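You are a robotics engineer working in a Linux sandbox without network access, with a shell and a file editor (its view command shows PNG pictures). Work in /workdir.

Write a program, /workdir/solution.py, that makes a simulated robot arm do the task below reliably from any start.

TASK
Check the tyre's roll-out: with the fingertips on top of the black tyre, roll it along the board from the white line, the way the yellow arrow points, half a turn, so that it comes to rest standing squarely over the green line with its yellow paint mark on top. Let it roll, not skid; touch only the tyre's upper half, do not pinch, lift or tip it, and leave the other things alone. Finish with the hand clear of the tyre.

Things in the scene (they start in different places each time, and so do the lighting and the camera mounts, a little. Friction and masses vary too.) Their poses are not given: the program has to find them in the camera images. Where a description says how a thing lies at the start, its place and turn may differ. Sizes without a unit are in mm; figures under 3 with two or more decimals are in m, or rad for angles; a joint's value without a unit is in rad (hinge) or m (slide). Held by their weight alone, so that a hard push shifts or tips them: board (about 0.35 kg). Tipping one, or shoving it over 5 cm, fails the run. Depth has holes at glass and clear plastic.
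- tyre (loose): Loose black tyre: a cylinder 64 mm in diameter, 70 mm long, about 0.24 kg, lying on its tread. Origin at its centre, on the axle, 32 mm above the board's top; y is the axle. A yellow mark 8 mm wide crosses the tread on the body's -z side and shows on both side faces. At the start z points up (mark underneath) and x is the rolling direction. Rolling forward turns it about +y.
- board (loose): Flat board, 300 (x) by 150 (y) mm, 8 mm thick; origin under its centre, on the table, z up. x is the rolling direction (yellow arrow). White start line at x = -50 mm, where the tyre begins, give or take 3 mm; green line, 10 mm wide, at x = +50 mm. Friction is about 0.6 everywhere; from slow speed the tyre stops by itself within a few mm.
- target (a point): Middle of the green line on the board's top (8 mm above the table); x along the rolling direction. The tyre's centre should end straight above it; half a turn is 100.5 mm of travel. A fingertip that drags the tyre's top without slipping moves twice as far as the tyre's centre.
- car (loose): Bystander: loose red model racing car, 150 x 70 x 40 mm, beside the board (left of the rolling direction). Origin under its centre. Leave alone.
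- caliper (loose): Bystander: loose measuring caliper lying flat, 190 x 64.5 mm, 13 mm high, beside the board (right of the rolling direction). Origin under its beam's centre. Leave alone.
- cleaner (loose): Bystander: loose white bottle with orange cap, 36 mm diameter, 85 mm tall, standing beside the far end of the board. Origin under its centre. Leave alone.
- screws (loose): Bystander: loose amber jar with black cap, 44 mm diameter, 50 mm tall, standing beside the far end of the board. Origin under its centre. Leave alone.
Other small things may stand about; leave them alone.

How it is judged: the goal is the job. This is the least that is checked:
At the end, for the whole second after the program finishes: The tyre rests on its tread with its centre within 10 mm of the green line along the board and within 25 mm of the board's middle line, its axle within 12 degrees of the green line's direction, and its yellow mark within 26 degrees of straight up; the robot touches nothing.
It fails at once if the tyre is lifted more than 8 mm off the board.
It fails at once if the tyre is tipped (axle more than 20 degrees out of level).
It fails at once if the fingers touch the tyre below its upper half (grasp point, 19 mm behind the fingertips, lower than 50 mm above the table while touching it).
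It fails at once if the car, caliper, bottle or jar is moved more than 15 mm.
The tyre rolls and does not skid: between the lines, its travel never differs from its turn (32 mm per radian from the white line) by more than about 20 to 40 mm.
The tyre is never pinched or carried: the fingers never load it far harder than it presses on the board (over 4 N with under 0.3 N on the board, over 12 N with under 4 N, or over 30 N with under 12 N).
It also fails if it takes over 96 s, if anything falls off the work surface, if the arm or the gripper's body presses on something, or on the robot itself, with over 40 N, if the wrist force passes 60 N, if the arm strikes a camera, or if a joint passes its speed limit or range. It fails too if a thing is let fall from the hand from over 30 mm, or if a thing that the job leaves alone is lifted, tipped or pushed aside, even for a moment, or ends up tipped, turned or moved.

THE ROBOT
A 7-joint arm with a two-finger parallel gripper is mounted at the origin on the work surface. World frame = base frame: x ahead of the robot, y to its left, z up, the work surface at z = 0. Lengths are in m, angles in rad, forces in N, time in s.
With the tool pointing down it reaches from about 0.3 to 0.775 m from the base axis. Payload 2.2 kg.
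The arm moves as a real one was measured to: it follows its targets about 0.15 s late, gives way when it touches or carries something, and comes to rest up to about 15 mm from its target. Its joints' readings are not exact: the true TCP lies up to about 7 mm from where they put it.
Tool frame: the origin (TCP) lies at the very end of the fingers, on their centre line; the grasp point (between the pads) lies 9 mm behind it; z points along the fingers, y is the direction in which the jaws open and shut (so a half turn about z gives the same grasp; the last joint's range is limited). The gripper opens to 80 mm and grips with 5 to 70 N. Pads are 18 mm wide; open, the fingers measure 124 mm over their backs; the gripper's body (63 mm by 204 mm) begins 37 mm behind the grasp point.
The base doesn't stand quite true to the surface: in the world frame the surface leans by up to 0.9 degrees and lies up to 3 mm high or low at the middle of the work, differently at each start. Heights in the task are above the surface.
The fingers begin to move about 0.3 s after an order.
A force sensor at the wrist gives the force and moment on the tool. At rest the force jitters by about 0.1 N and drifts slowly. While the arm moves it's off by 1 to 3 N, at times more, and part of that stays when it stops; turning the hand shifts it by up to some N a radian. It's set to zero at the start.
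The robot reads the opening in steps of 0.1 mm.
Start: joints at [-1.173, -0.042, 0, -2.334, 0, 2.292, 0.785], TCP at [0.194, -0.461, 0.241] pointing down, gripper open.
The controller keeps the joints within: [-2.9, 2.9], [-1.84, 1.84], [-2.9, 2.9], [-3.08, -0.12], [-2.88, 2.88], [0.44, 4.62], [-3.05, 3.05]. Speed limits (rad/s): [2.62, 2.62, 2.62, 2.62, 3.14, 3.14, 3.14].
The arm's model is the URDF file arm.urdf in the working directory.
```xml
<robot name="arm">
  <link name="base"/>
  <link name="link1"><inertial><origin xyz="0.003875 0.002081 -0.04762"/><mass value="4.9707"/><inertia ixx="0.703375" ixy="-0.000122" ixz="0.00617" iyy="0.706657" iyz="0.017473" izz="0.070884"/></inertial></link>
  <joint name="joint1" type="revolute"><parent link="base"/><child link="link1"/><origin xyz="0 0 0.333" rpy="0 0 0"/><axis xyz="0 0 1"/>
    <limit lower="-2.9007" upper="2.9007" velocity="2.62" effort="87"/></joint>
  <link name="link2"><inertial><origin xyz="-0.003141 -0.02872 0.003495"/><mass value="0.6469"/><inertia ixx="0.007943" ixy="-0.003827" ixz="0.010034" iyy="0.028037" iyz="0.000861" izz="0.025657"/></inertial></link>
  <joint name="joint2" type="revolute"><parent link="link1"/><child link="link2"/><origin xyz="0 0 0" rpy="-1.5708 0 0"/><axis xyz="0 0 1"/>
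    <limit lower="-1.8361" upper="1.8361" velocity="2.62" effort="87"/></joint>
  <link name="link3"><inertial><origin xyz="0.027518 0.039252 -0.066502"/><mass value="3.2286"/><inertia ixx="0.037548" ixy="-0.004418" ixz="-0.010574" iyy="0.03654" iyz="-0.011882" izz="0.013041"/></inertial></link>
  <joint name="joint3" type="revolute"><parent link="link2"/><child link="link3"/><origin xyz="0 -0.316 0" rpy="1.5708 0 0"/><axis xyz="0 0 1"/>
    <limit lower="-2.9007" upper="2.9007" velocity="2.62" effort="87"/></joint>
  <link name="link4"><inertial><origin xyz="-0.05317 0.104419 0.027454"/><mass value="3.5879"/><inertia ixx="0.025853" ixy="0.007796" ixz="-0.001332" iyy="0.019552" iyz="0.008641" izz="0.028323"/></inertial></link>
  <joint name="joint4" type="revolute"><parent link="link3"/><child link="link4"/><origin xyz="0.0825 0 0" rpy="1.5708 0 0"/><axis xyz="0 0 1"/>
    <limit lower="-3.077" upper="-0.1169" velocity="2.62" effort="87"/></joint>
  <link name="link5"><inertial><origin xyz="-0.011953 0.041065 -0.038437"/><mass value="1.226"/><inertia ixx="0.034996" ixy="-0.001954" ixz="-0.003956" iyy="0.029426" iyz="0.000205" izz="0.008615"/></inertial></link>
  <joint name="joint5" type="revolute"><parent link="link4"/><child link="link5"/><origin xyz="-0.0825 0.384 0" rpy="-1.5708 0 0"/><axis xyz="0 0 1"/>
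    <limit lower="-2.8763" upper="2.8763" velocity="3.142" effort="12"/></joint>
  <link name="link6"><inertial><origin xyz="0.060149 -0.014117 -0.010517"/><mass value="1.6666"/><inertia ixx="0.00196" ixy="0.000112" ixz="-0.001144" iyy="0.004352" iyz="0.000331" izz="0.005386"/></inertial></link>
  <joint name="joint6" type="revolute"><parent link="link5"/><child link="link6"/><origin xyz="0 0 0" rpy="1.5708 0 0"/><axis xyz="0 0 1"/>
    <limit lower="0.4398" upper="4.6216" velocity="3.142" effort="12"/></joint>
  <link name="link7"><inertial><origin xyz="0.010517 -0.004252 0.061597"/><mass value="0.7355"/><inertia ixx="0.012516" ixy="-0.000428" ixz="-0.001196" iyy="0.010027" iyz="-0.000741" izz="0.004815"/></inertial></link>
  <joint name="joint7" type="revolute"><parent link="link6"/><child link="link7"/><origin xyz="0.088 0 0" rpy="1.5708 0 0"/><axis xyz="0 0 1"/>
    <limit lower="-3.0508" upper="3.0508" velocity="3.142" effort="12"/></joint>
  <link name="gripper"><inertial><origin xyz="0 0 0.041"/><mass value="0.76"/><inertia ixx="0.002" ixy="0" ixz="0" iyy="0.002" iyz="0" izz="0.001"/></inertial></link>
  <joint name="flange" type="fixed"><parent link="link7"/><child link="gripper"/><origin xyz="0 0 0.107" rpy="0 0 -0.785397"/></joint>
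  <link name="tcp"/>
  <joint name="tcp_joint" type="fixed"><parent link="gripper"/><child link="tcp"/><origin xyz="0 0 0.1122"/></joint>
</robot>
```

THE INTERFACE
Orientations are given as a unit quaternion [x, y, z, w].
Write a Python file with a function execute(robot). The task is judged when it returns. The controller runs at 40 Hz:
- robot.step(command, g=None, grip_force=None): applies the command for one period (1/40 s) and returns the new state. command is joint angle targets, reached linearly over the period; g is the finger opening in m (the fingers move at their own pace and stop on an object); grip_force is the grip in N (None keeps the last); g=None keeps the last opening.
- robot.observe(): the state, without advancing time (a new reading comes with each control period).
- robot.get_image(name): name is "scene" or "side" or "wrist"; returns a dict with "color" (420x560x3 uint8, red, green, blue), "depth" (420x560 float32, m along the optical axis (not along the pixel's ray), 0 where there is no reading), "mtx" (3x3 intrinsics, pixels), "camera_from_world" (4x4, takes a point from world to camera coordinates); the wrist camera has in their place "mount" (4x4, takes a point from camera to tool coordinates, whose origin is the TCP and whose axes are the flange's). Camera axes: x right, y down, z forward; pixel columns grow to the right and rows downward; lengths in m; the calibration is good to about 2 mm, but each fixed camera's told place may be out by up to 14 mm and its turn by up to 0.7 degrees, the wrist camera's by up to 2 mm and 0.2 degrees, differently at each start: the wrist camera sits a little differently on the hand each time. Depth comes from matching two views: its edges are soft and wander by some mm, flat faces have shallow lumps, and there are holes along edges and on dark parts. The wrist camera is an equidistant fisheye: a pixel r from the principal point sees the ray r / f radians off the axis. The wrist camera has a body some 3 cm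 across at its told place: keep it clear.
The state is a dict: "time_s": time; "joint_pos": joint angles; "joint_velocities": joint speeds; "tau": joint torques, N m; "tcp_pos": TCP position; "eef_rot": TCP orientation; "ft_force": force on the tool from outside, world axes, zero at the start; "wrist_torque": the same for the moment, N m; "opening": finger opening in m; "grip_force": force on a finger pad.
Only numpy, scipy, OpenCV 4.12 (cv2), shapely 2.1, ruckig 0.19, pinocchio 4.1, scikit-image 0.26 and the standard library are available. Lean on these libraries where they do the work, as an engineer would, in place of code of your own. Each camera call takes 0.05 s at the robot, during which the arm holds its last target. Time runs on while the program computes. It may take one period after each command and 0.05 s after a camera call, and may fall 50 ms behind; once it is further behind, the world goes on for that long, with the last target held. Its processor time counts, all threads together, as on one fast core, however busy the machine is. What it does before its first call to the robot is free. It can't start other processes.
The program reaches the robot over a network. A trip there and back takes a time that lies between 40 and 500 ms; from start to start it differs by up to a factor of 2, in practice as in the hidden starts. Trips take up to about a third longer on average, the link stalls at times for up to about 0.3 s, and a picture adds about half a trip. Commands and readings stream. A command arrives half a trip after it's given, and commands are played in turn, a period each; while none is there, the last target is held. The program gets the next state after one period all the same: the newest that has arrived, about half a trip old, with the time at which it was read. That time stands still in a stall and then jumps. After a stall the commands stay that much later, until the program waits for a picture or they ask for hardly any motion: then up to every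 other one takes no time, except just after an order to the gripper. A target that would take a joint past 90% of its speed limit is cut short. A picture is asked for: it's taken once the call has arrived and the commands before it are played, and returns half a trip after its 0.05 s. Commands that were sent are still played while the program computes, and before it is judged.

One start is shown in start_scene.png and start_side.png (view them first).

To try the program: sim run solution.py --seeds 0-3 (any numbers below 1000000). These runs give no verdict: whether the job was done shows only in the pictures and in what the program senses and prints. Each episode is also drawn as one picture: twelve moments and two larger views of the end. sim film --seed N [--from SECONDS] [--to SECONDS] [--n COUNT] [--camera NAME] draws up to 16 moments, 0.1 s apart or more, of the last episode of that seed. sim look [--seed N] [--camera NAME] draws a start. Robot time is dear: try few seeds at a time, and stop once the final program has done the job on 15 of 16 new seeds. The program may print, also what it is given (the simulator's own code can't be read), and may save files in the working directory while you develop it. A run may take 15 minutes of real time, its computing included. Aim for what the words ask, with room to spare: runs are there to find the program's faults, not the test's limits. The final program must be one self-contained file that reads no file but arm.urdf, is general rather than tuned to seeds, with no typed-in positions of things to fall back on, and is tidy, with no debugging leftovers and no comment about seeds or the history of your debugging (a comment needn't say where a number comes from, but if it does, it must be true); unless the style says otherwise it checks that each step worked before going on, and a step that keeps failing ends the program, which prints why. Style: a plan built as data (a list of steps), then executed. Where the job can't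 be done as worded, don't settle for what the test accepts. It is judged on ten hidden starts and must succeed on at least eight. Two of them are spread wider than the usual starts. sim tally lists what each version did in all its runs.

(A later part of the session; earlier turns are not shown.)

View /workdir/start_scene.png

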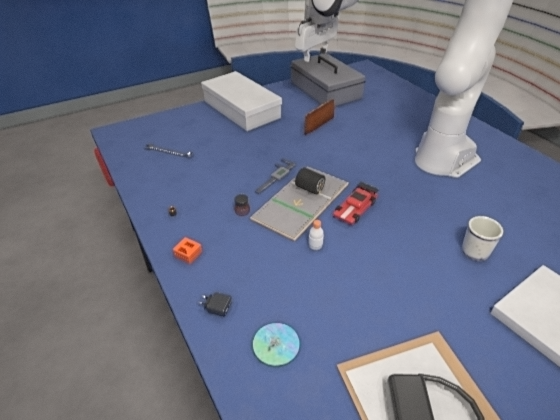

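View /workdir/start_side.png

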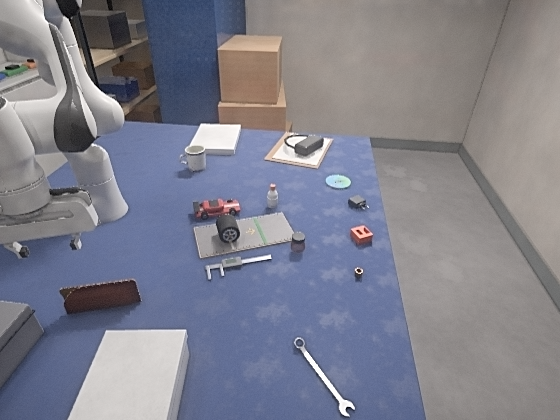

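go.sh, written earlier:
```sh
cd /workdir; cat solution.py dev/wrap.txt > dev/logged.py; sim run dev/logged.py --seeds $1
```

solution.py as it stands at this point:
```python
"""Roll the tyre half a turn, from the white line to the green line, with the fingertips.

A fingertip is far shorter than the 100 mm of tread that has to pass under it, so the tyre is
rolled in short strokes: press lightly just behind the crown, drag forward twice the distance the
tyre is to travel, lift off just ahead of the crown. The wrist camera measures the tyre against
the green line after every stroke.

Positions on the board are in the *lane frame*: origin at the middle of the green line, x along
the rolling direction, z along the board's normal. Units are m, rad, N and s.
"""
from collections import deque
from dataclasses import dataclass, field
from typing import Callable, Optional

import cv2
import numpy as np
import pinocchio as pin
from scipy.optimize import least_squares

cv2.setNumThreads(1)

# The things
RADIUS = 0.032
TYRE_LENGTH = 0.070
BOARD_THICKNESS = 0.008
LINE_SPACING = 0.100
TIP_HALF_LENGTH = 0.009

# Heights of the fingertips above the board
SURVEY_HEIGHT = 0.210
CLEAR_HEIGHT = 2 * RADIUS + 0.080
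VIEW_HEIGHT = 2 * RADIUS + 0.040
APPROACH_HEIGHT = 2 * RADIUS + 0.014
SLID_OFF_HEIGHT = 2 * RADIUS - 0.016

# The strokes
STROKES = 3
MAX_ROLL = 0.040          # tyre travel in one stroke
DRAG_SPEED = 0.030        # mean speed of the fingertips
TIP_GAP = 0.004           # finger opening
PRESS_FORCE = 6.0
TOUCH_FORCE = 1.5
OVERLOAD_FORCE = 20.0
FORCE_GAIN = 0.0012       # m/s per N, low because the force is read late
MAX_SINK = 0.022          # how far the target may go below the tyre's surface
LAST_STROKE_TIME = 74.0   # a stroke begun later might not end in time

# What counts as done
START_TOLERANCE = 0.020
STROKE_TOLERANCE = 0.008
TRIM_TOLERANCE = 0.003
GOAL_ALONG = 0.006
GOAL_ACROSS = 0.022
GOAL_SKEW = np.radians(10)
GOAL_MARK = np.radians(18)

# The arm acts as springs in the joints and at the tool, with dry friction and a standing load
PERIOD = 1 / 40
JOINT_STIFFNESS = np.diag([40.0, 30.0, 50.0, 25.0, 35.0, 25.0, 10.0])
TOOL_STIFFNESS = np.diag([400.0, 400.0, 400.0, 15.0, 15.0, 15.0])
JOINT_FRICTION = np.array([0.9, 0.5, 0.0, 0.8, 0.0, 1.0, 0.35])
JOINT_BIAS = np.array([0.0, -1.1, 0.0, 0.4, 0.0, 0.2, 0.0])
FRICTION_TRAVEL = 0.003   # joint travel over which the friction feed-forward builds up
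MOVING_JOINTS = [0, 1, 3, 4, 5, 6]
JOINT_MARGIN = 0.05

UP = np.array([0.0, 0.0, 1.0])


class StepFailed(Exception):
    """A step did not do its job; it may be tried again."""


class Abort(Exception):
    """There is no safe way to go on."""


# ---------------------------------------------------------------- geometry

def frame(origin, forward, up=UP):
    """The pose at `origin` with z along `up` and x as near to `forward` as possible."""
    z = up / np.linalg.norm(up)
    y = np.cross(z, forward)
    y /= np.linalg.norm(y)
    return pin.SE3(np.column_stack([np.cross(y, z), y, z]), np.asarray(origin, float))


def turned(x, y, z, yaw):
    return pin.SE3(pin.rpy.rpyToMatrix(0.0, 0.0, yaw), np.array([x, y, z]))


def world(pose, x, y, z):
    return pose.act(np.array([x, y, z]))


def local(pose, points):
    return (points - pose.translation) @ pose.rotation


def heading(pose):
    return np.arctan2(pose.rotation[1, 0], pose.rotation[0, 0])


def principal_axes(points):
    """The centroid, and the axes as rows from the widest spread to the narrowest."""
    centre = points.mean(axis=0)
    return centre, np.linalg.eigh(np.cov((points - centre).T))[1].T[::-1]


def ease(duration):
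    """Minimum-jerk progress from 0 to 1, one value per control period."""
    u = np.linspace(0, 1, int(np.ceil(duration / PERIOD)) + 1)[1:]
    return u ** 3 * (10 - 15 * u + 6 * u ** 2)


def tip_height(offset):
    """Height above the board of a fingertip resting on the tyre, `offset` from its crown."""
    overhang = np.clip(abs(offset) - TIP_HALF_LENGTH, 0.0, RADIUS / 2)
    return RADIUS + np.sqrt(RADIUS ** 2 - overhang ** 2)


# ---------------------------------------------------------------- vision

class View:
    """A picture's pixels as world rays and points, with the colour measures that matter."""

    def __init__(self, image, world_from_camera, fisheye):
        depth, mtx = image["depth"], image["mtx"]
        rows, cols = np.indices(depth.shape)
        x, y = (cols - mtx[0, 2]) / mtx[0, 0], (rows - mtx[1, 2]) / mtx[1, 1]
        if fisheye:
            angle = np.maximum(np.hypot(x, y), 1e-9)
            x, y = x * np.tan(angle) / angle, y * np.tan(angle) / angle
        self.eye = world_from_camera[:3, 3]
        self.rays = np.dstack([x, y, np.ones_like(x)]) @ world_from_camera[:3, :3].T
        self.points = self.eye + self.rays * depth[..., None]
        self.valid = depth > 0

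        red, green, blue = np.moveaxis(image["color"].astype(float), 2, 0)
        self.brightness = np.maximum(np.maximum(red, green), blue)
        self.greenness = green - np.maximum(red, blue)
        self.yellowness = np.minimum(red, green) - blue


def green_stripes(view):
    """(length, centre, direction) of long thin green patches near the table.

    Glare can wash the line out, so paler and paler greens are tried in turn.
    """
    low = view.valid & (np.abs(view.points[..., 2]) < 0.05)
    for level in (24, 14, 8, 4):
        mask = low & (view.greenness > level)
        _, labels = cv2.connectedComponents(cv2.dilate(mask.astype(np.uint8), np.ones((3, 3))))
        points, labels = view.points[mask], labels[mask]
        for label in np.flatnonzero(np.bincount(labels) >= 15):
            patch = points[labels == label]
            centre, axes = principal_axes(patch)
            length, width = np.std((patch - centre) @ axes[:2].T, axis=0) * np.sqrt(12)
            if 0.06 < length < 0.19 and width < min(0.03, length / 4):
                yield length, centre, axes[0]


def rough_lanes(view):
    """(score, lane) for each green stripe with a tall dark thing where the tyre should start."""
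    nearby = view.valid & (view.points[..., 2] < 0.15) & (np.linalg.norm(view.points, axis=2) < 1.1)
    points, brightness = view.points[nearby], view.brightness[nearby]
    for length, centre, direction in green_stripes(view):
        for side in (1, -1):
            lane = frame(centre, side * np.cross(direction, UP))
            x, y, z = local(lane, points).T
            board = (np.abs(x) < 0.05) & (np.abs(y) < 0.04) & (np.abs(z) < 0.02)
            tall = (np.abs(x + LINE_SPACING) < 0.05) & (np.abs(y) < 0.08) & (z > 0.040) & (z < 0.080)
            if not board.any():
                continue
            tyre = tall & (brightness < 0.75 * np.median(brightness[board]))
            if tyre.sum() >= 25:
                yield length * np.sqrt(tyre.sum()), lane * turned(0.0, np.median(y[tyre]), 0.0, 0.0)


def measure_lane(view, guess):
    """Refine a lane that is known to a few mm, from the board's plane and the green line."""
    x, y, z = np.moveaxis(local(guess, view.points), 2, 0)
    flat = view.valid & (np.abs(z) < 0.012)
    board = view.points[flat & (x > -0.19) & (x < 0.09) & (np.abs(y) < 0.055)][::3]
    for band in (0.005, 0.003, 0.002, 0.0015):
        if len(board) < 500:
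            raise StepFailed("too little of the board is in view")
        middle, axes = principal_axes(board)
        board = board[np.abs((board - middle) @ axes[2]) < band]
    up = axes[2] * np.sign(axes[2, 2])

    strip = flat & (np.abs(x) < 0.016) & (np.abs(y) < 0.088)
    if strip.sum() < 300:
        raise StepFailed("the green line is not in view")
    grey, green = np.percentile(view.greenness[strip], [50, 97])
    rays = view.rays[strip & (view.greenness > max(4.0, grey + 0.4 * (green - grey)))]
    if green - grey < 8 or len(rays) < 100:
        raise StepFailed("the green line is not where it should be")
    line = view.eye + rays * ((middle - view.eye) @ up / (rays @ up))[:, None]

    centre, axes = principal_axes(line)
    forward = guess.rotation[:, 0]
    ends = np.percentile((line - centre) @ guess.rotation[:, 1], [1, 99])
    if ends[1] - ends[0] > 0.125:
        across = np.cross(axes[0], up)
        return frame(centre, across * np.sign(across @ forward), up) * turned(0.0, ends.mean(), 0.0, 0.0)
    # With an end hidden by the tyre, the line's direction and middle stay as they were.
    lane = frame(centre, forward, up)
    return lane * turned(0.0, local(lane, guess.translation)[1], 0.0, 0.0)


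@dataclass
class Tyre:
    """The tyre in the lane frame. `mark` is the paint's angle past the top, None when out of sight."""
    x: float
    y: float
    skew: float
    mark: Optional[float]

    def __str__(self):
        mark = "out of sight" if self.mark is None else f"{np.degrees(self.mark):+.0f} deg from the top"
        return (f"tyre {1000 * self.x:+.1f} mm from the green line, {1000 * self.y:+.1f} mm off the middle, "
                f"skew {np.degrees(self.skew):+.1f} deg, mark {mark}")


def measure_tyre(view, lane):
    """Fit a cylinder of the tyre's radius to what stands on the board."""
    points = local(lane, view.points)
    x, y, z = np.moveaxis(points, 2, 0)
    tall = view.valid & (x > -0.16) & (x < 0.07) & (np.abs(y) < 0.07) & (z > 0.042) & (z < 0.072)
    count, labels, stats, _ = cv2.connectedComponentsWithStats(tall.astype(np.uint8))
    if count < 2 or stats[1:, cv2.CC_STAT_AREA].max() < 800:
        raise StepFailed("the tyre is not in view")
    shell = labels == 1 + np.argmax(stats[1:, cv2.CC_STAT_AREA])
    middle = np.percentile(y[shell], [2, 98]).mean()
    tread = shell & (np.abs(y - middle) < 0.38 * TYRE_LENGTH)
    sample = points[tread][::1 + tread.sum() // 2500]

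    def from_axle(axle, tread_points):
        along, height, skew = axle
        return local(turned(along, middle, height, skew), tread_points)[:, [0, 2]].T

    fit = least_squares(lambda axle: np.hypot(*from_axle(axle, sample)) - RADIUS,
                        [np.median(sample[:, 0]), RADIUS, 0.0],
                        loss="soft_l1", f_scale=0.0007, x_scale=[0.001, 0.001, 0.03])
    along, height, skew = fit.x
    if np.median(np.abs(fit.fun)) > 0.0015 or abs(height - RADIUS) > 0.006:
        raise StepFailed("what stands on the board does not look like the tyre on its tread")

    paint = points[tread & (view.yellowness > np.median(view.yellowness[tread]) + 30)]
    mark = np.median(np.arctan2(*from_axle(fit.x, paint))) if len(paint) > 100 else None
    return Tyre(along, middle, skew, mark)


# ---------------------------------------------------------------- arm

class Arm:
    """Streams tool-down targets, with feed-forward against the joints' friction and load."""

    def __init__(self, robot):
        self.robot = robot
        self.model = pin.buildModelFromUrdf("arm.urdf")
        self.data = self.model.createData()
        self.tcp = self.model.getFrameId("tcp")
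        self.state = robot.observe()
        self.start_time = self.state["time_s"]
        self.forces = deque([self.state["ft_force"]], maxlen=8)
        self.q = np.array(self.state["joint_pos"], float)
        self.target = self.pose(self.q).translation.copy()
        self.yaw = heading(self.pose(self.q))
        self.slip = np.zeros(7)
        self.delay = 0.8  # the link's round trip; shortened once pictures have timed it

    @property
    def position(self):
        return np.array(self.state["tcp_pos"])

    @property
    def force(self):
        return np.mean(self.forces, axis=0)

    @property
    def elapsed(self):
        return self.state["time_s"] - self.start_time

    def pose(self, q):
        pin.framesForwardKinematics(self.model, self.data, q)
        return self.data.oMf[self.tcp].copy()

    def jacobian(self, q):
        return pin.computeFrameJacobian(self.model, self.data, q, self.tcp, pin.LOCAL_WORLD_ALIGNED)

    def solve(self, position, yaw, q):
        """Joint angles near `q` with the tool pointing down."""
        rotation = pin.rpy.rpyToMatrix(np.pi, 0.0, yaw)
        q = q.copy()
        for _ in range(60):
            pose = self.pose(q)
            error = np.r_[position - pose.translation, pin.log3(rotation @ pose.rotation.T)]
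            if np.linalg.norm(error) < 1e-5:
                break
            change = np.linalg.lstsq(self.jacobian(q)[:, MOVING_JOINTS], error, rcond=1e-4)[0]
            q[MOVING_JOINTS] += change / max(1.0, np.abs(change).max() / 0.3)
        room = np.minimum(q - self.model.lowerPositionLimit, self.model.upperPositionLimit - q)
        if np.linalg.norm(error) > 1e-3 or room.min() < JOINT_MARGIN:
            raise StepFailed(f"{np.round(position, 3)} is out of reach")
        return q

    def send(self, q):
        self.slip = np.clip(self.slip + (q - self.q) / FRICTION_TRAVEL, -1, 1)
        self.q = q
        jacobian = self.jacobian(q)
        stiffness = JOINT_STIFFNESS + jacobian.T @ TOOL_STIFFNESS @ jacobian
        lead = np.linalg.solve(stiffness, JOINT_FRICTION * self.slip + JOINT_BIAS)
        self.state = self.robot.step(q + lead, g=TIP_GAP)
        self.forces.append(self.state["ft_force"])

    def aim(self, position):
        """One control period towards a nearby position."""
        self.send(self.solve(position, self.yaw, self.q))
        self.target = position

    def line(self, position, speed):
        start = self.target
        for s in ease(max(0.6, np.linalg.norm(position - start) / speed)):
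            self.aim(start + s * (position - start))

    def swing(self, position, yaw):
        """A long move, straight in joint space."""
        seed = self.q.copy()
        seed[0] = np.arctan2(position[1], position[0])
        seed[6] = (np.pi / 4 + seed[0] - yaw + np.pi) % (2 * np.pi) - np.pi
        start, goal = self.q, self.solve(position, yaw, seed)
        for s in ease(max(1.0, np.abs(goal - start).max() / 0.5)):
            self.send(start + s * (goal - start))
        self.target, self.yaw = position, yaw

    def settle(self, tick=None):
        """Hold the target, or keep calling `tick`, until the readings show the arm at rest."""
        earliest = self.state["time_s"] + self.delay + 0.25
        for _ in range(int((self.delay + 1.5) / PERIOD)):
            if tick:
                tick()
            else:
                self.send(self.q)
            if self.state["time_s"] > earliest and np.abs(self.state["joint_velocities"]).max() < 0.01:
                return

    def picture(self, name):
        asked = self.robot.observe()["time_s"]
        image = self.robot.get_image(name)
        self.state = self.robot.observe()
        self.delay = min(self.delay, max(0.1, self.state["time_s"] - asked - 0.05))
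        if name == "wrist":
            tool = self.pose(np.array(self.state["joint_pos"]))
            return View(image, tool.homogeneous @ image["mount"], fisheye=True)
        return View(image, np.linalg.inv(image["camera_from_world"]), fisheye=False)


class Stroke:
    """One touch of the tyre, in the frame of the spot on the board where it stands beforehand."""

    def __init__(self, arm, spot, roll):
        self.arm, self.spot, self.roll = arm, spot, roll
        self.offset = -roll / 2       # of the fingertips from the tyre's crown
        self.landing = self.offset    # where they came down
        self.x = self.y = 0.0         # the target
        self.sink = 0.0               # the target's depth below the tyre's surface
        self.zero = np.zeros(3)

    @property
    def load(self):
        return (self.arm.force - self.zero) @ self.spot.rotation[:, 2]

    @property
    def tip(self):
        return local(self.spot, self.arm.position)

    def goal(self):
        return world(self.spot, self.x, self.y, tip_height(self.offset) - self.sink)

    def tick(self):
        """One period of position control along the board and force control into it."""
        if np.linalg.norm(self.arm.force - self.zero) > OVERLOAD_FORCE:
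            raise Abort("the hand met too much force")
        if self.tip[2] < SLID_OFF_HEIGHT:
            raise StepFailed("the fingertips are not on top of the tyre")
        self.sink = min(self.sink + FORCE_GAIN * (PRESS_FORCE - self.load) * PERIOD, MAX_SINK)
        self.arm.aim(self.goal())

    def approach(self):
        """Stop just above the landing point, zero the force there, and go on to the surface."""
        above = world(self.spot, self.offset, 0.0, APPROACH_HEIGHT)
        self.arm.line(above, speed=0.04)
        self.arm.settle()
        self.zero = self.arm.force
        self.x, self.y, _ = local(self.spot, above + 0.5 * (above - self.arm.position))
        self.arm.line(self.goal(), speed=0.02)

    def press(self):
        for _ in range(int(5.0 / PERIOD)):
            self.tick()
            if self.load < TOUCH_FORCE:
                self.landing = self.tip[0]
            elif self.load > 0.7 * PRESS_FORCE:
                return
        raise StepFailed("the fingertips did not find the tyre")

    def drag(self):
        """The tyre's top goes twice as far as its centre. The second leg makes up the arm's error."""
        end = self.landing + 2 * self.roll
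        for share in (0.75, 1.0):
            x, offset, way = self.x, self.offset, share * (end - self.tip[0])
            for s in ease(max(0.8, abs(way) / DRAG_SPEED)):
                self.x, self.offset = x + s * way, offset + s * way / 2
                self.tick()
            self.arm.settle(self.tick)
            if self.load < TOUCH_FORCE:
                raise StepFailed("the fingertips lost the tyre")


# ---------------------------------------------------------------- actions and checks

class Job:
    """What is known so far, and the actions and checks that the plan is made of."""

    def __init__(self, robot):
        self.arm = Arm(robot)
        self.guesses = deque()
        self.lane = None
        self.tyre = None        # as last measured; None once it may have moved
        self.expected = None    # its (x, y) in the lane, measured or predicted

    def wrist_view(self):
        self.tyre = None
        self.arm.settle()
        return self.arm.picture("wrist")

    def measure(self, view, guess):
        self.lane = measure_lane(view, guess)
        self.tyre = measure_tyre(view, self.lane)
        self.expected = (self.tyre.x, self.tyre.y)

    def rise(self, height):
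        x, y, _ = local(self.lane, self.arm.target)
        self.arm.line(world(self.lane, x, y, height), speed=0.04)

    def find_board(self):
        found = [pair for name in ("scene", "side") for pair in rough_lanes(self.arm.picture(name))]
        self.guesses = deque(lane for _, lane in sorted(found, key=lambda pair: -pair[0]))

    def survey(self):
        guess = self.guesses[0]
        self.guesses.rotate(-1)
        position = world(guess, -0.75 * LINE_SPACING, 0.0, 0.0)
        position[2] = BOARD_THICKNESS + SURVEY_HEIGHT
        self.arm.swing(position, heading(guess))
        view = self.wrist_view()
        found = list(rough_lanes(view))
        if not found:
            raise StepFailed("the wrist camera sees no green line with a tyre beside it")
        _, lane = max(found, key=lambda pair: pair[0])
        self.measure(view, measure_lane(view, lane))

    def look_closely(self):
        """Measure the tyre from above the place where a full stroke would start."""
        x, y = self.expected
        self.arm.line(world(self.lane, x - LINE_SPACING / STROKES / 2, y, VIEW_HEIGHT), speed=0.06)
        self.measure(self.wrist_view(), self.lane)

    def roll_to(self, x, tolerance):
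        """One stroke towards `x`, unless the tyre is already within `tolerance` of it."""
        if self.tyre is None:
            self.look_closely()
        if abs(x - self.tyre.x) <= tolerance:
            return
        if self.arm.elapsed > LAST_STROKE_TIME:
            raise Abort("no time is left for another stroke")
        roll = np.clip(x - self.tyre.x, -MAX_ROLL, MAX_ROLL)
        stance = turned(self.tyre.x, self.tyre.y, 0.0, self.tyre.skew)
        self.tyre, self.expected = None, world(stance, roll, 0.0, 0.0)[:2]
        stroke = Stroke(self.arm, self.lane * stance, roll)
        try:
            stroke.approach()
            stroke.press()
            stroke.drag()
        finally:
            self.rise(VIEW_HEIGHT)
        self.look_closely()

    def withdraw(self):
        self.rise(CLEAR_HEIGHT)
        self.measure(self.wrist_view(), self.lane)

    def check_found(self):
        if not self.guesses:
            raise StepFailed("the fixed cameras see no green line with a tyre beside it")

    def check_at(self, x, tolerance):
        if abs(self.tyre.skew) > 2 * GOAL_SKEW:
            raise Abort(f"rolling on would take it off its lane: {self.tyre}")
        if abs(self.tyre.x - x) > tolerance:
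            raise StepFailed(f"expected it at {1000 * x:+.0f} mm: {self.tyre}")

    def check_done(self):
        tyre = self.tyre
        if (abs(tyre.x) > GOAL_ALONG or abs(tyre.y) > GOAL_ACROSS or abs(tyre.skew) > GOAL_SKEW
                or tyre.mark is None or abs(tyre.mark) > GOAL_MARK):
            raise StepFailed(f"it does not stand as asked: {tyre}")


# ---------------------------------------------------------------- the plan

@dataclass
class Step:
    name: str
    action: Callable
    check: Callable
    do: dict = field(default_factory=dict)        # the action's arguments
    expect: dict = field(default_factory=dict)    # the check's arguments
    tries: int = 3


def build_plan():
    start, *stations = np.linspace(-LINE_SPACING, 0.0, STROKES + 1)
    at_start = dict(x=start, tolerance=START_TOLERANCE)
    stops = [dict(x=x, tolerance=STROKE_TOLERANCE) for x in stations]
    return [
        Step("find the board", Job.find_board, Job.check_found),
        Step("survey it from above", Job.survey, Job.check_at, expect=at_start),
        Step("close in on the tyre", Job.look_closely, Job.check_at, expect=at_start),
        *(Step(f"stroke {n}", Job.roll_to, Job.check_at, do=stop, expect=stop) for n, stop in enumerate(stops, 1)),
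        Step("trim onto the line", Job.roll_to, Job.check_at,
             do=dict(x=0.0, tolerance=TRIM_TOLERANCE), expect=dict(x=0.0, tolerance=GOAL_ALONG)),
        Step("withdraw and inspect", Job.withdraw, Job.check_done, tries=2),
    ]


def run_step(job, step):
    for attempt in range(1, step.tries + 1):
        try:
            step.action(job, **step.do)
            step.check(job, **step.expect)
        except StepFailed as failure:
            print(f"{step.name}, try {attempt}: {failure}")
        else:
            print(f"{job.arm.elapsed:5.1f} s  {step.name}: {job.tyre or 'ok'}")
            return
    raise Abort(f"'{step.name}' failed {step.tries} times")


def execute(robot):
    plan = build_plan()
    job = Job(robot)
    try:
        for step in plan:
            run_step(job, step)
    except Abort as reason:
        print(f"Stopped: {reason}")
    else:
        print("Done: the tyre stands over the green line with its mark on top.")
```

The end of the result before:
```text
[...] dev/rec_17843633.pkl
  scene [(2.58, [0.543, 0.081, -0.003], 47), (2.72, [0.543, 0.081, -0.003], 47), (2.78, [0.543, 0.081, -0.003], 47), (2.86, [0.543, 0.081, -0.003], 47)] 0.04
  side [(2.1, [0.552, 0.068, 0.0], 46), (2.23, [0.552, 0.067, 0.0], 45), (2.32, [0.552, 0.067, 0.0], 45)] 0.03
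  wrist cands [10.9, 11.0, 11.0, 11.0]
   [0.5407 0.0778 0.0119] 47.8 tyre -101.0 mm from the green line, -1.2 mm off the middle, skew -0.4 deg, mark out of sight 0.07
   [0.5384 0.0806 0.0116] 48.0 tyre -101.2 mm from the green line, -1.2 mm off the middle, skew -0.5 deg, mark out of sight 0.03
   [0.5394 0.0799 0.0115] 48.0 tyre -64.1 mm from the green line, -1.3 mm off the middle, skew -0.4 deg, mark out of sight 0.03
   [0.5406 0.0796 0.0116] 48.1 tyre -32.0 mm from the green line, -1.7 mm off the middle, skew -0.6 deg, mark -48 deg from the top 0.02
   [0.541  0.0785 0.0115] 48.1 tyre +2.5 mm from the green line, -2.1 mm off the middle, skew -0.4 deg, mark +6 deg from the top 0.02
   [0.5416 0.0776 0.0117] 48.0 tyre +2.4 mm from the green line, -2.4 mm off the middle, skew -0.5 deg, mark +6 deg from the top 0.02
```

```bash
cd /workdir; python3 - <<'EOF'
s=open('solution.py').read()
s=s.replace("""        self.guesses = deque(lane for _, lane in sorted(found, key=lambda pair: -pair[0]))
""","""        for _, lane in sorted(found, key=lambda pair: -pair[0]):
            if not any(same_lane(lane, known) for known in self.guesses):
                self.guesses.append(lane)
""")
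s=s.replace("""def measure_lane(view""","""def same_lane(a, b):
    between = a.actInv(b)
    return np.linalg.norm(between.translation) < 0.05 and abs(heading(between)) < 0.3


def measure_lane(view""")
open('solution.py','w').write(s)
EOF
sh dev/go.sh 2-5
```

```text
seed 2: stopped at 38.03 s: the program stopped with an error, or used up its computing time (38.03 s, 0.16 s of it while the program computed)
  peaks (forces smoothed over 0.04 s; joint_speed as a share of its limit): {'wrist_N': 6.74, 'joint_speed': 0.36}
  printed:
    Traceback (most recent call last):
      File "/workdir/dev/logged.py", line 587, in execute
        print('trip', round(_arm[0].trip, 2), name); pickle.dump(rec, open(name, 'wb'))
                            ^^^^^^^^^^^^
    AttributeError: 'Arm' object has no attribute 'trip'
      0.7 s  find the board: ok
      3.5 s  survey it from above: tyre -99.2 mm from the green line, +3.9 mm off the middle, skew -2.8 deg, mark out of sight
      6.4 s  close in on the tyre: tyre -99.6 mm from the green line, +3.5 mm off the middle, skew -2.4 deg, mark out of sight
     16.0 s  stroke 1: tyre -66.2 mm from the green line, +2.1 mm off the middle, skew -2.8 deg, mark out of sight
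     26.1 s  stroke 2: tyre -33.1 mm from the green line, +0.4 mm off the middle, skew -2.5 deg, mark out of sight
     36.0 s  stroke 3: tyre +0.7 mm from the green line, -0.6 mm off the middle, skew -2.6 deg, mark -0 deg from the top
     36.0 s  trim onto the line: tyre +0.7 mm from the green line, -0.6 mm off the middle, skew -2.6 deg, mark -0 deg from the top
     37.9 s  withdraw and inspect: tyre +0.6 mm from the green line, -0.8 mm off the middle, skew -2.8 deg, mark -0 deg from the top
    Done: the tyre stands over the green line with its mark on top.
seed 3: stopped at 37.24 s: the program stopped with an error, or used up its computing time (37.24 s, 0.28 s of it while the program computed)
  peaks (forces smoothed over 0.04 s; joint_speed as a share of its limit): {'wrist_N': 6.84, 'joint_speed': 0.36}
  printed:
    Traceback (most recent call last):
      File "/workdir/dev/logged.py", line 587, in execute
        print('trip', round(_arm[0].trip, 2), name); pickle.dump(rec, open(name, 'wb'))
                            ^^^^^^^^^^^^
    AttributeError: 'Arm' object has no attribute 'trip'
      0.6 s  find the board: ok
      3.2 s  survey it from above: tyre -102.4 mm from the green line, -0.9 mm off the middle, skew -1.9 deg, mark out of sight
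      6.1 s  close in on the tyre: tyre -102.5 mm from the green line, -1.1 mm off the middle, skew -1.9 deg, mark out of sight
     15.9 s  stroke 1: tyre -66.1 mm from the green line, -2.2 mm off the middle, skew -1.7 deg, mark out of sight
     25.6 s  stroke 2: tyre -33.3 mm from the green line, -3.4 mm off the middle, skew -1.7 deg, mark out of sight
     35.4 s  stroke 3: tyre +0.1 mm from the green line, -4.7 mm off the middle, skew -1.8 deg, mark +5 deg from the top
     35.4 s  trim onto the line: tyre +0.1 mm from the green line, -4.7 mm off the middle, skew -1.8 deg, mark +5 deg from the top
     37.1 s  withdraw and inspect: tyre +0.3 mm from the green line, -4.5 mm off the middle, skew -2.1 deg, mark +4 deg from the top
    Done: the tyre stands over the green line with its mark on top.
seed 4: stopped at 35.81 s: the program stopped with an error, or used up its computing time (35.81 s, 0.15 s of it while the program computed)
  peaks (forces smoothed over 0.04 s; joint_speed as a share of its limit): {'wrist_N': 7.25, 'joint_speed': 0.36}
  printed:
    Traceback (most recent call last):
      File "/workdir/dev/logged.py", line 587, in execute
        print('trip', round(_arm[0].trip, 2), name); pickle.dump(rec, open(name, 'wb'))
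                            ^^^^^^^^^^^^
    AttributeError: 'Arm' object has no attribute 'trip'
      0.6 s  find the board: ok
      4.0 s  survey it from above: tyre -99.2 mm from the green line, -1.3 mm off the middle, skew -1.9 deg, mark out of sight
      6.6 s  close in on the tyre: tyre -99.4 mm from the green line, -2.0 mm off the middle, skew -1.8 deg, mark out of sight
     15.6 s  stroke 1: tyre -65.7 mm from the green line, -2.7 mm off the middle, skew -1.8 deg, mark out of sight
     24.7 s  stroke 2: tyre -32.7 mm from the green line, -3.7 mm off the middle, skew -1.6 deg, mark out of sight
     34.0 s  stroke 3: tyre +1.0 mm from the green line, -5.0 mm off the middle, skew -2.0 deg, mark +0 deg from the top
     34.0 s  trim onto the line: tyre +1.0 mm from the green line, -5.0 mm off the middle, skew -2.0 deg, mark +0 deg from the top
     35.7 s  withdraw and inspect: tyre +1.2 mm from the green line, -4.8 mm off the middle, skew -1.9 deg, mark -0 deg from the top
    Done: the tyre stands over the green line with its mark on top.
seed 5: stopped at 38.83 s: the program stopped with an error, or used up its computing time (38.83 s, 0.17 s of it while the program computed)
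  peaks (forces smoothed over 0.04 s; joint_speed as a share of its limit): {'wrist_N': 6.57, 'joint_speed': 0.36}
  printed:
    Traceback (most recent call last):
      File "/workdir/dev/logged.py", line 587, in execute
        print('trip', round(_arm[0].trip, 2), name); pickle.dump(rec, open(name, 'wb'))
                            ^^^^^^^^^^^^
    AttributeError: 'Arm' object has no attribute 'trip'
      0.8 s  find the board: ok
      4.1 s  survey it from above: tyre -102.7 mm from the green line, -1.2 mm off the middle, skew -2.5 deg, mark out of sight
      7.2 s  close in on the tyre: tyre -103.0 mm from the green line, -2.1 mm off the middle, skew -2.7 deg, mark out of sight
     17.2 s  stroke 1: tyre -65.3 mm from the green line, -3.7 mm off the middle, skew -2.4 deg, mark out of sight
     26.9 s  stroke 2: tyre -32.6 mm from the green line, -5.2 mm off the middle, skew -2.6 deg, mark -48 deg from the top
     36.7 s  stroke 3: tyre +1.0 mm from the green line, -6.4 mm off the middle, skew -2.5 deg, mark +6 deg from the top
     36.7 s  trim onto the line: tyre +1.0 mm from the green line, -6.4 mm off the middle, skew -2.5 deg, mark +6 deg from the top
     38.7 s  withdraw and inspect: tyre +1.1 mm from the green line, -6.4 mm off the middle, skew -2.6 deg, mark +6 deg from the top
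    Done: the tyre stands over the green line with its mark on top.
seed 2 drawn, picture: /workdir/pics/film_9_2.png
seed 3 drawn, picture: /workdir/pics/film_9_3.png
seed 4 drawn, picture: /workdir/pics/film_9_4.png
seed 5 drawn, picture: /workdir/pics/film_9_5.png
4 run
```

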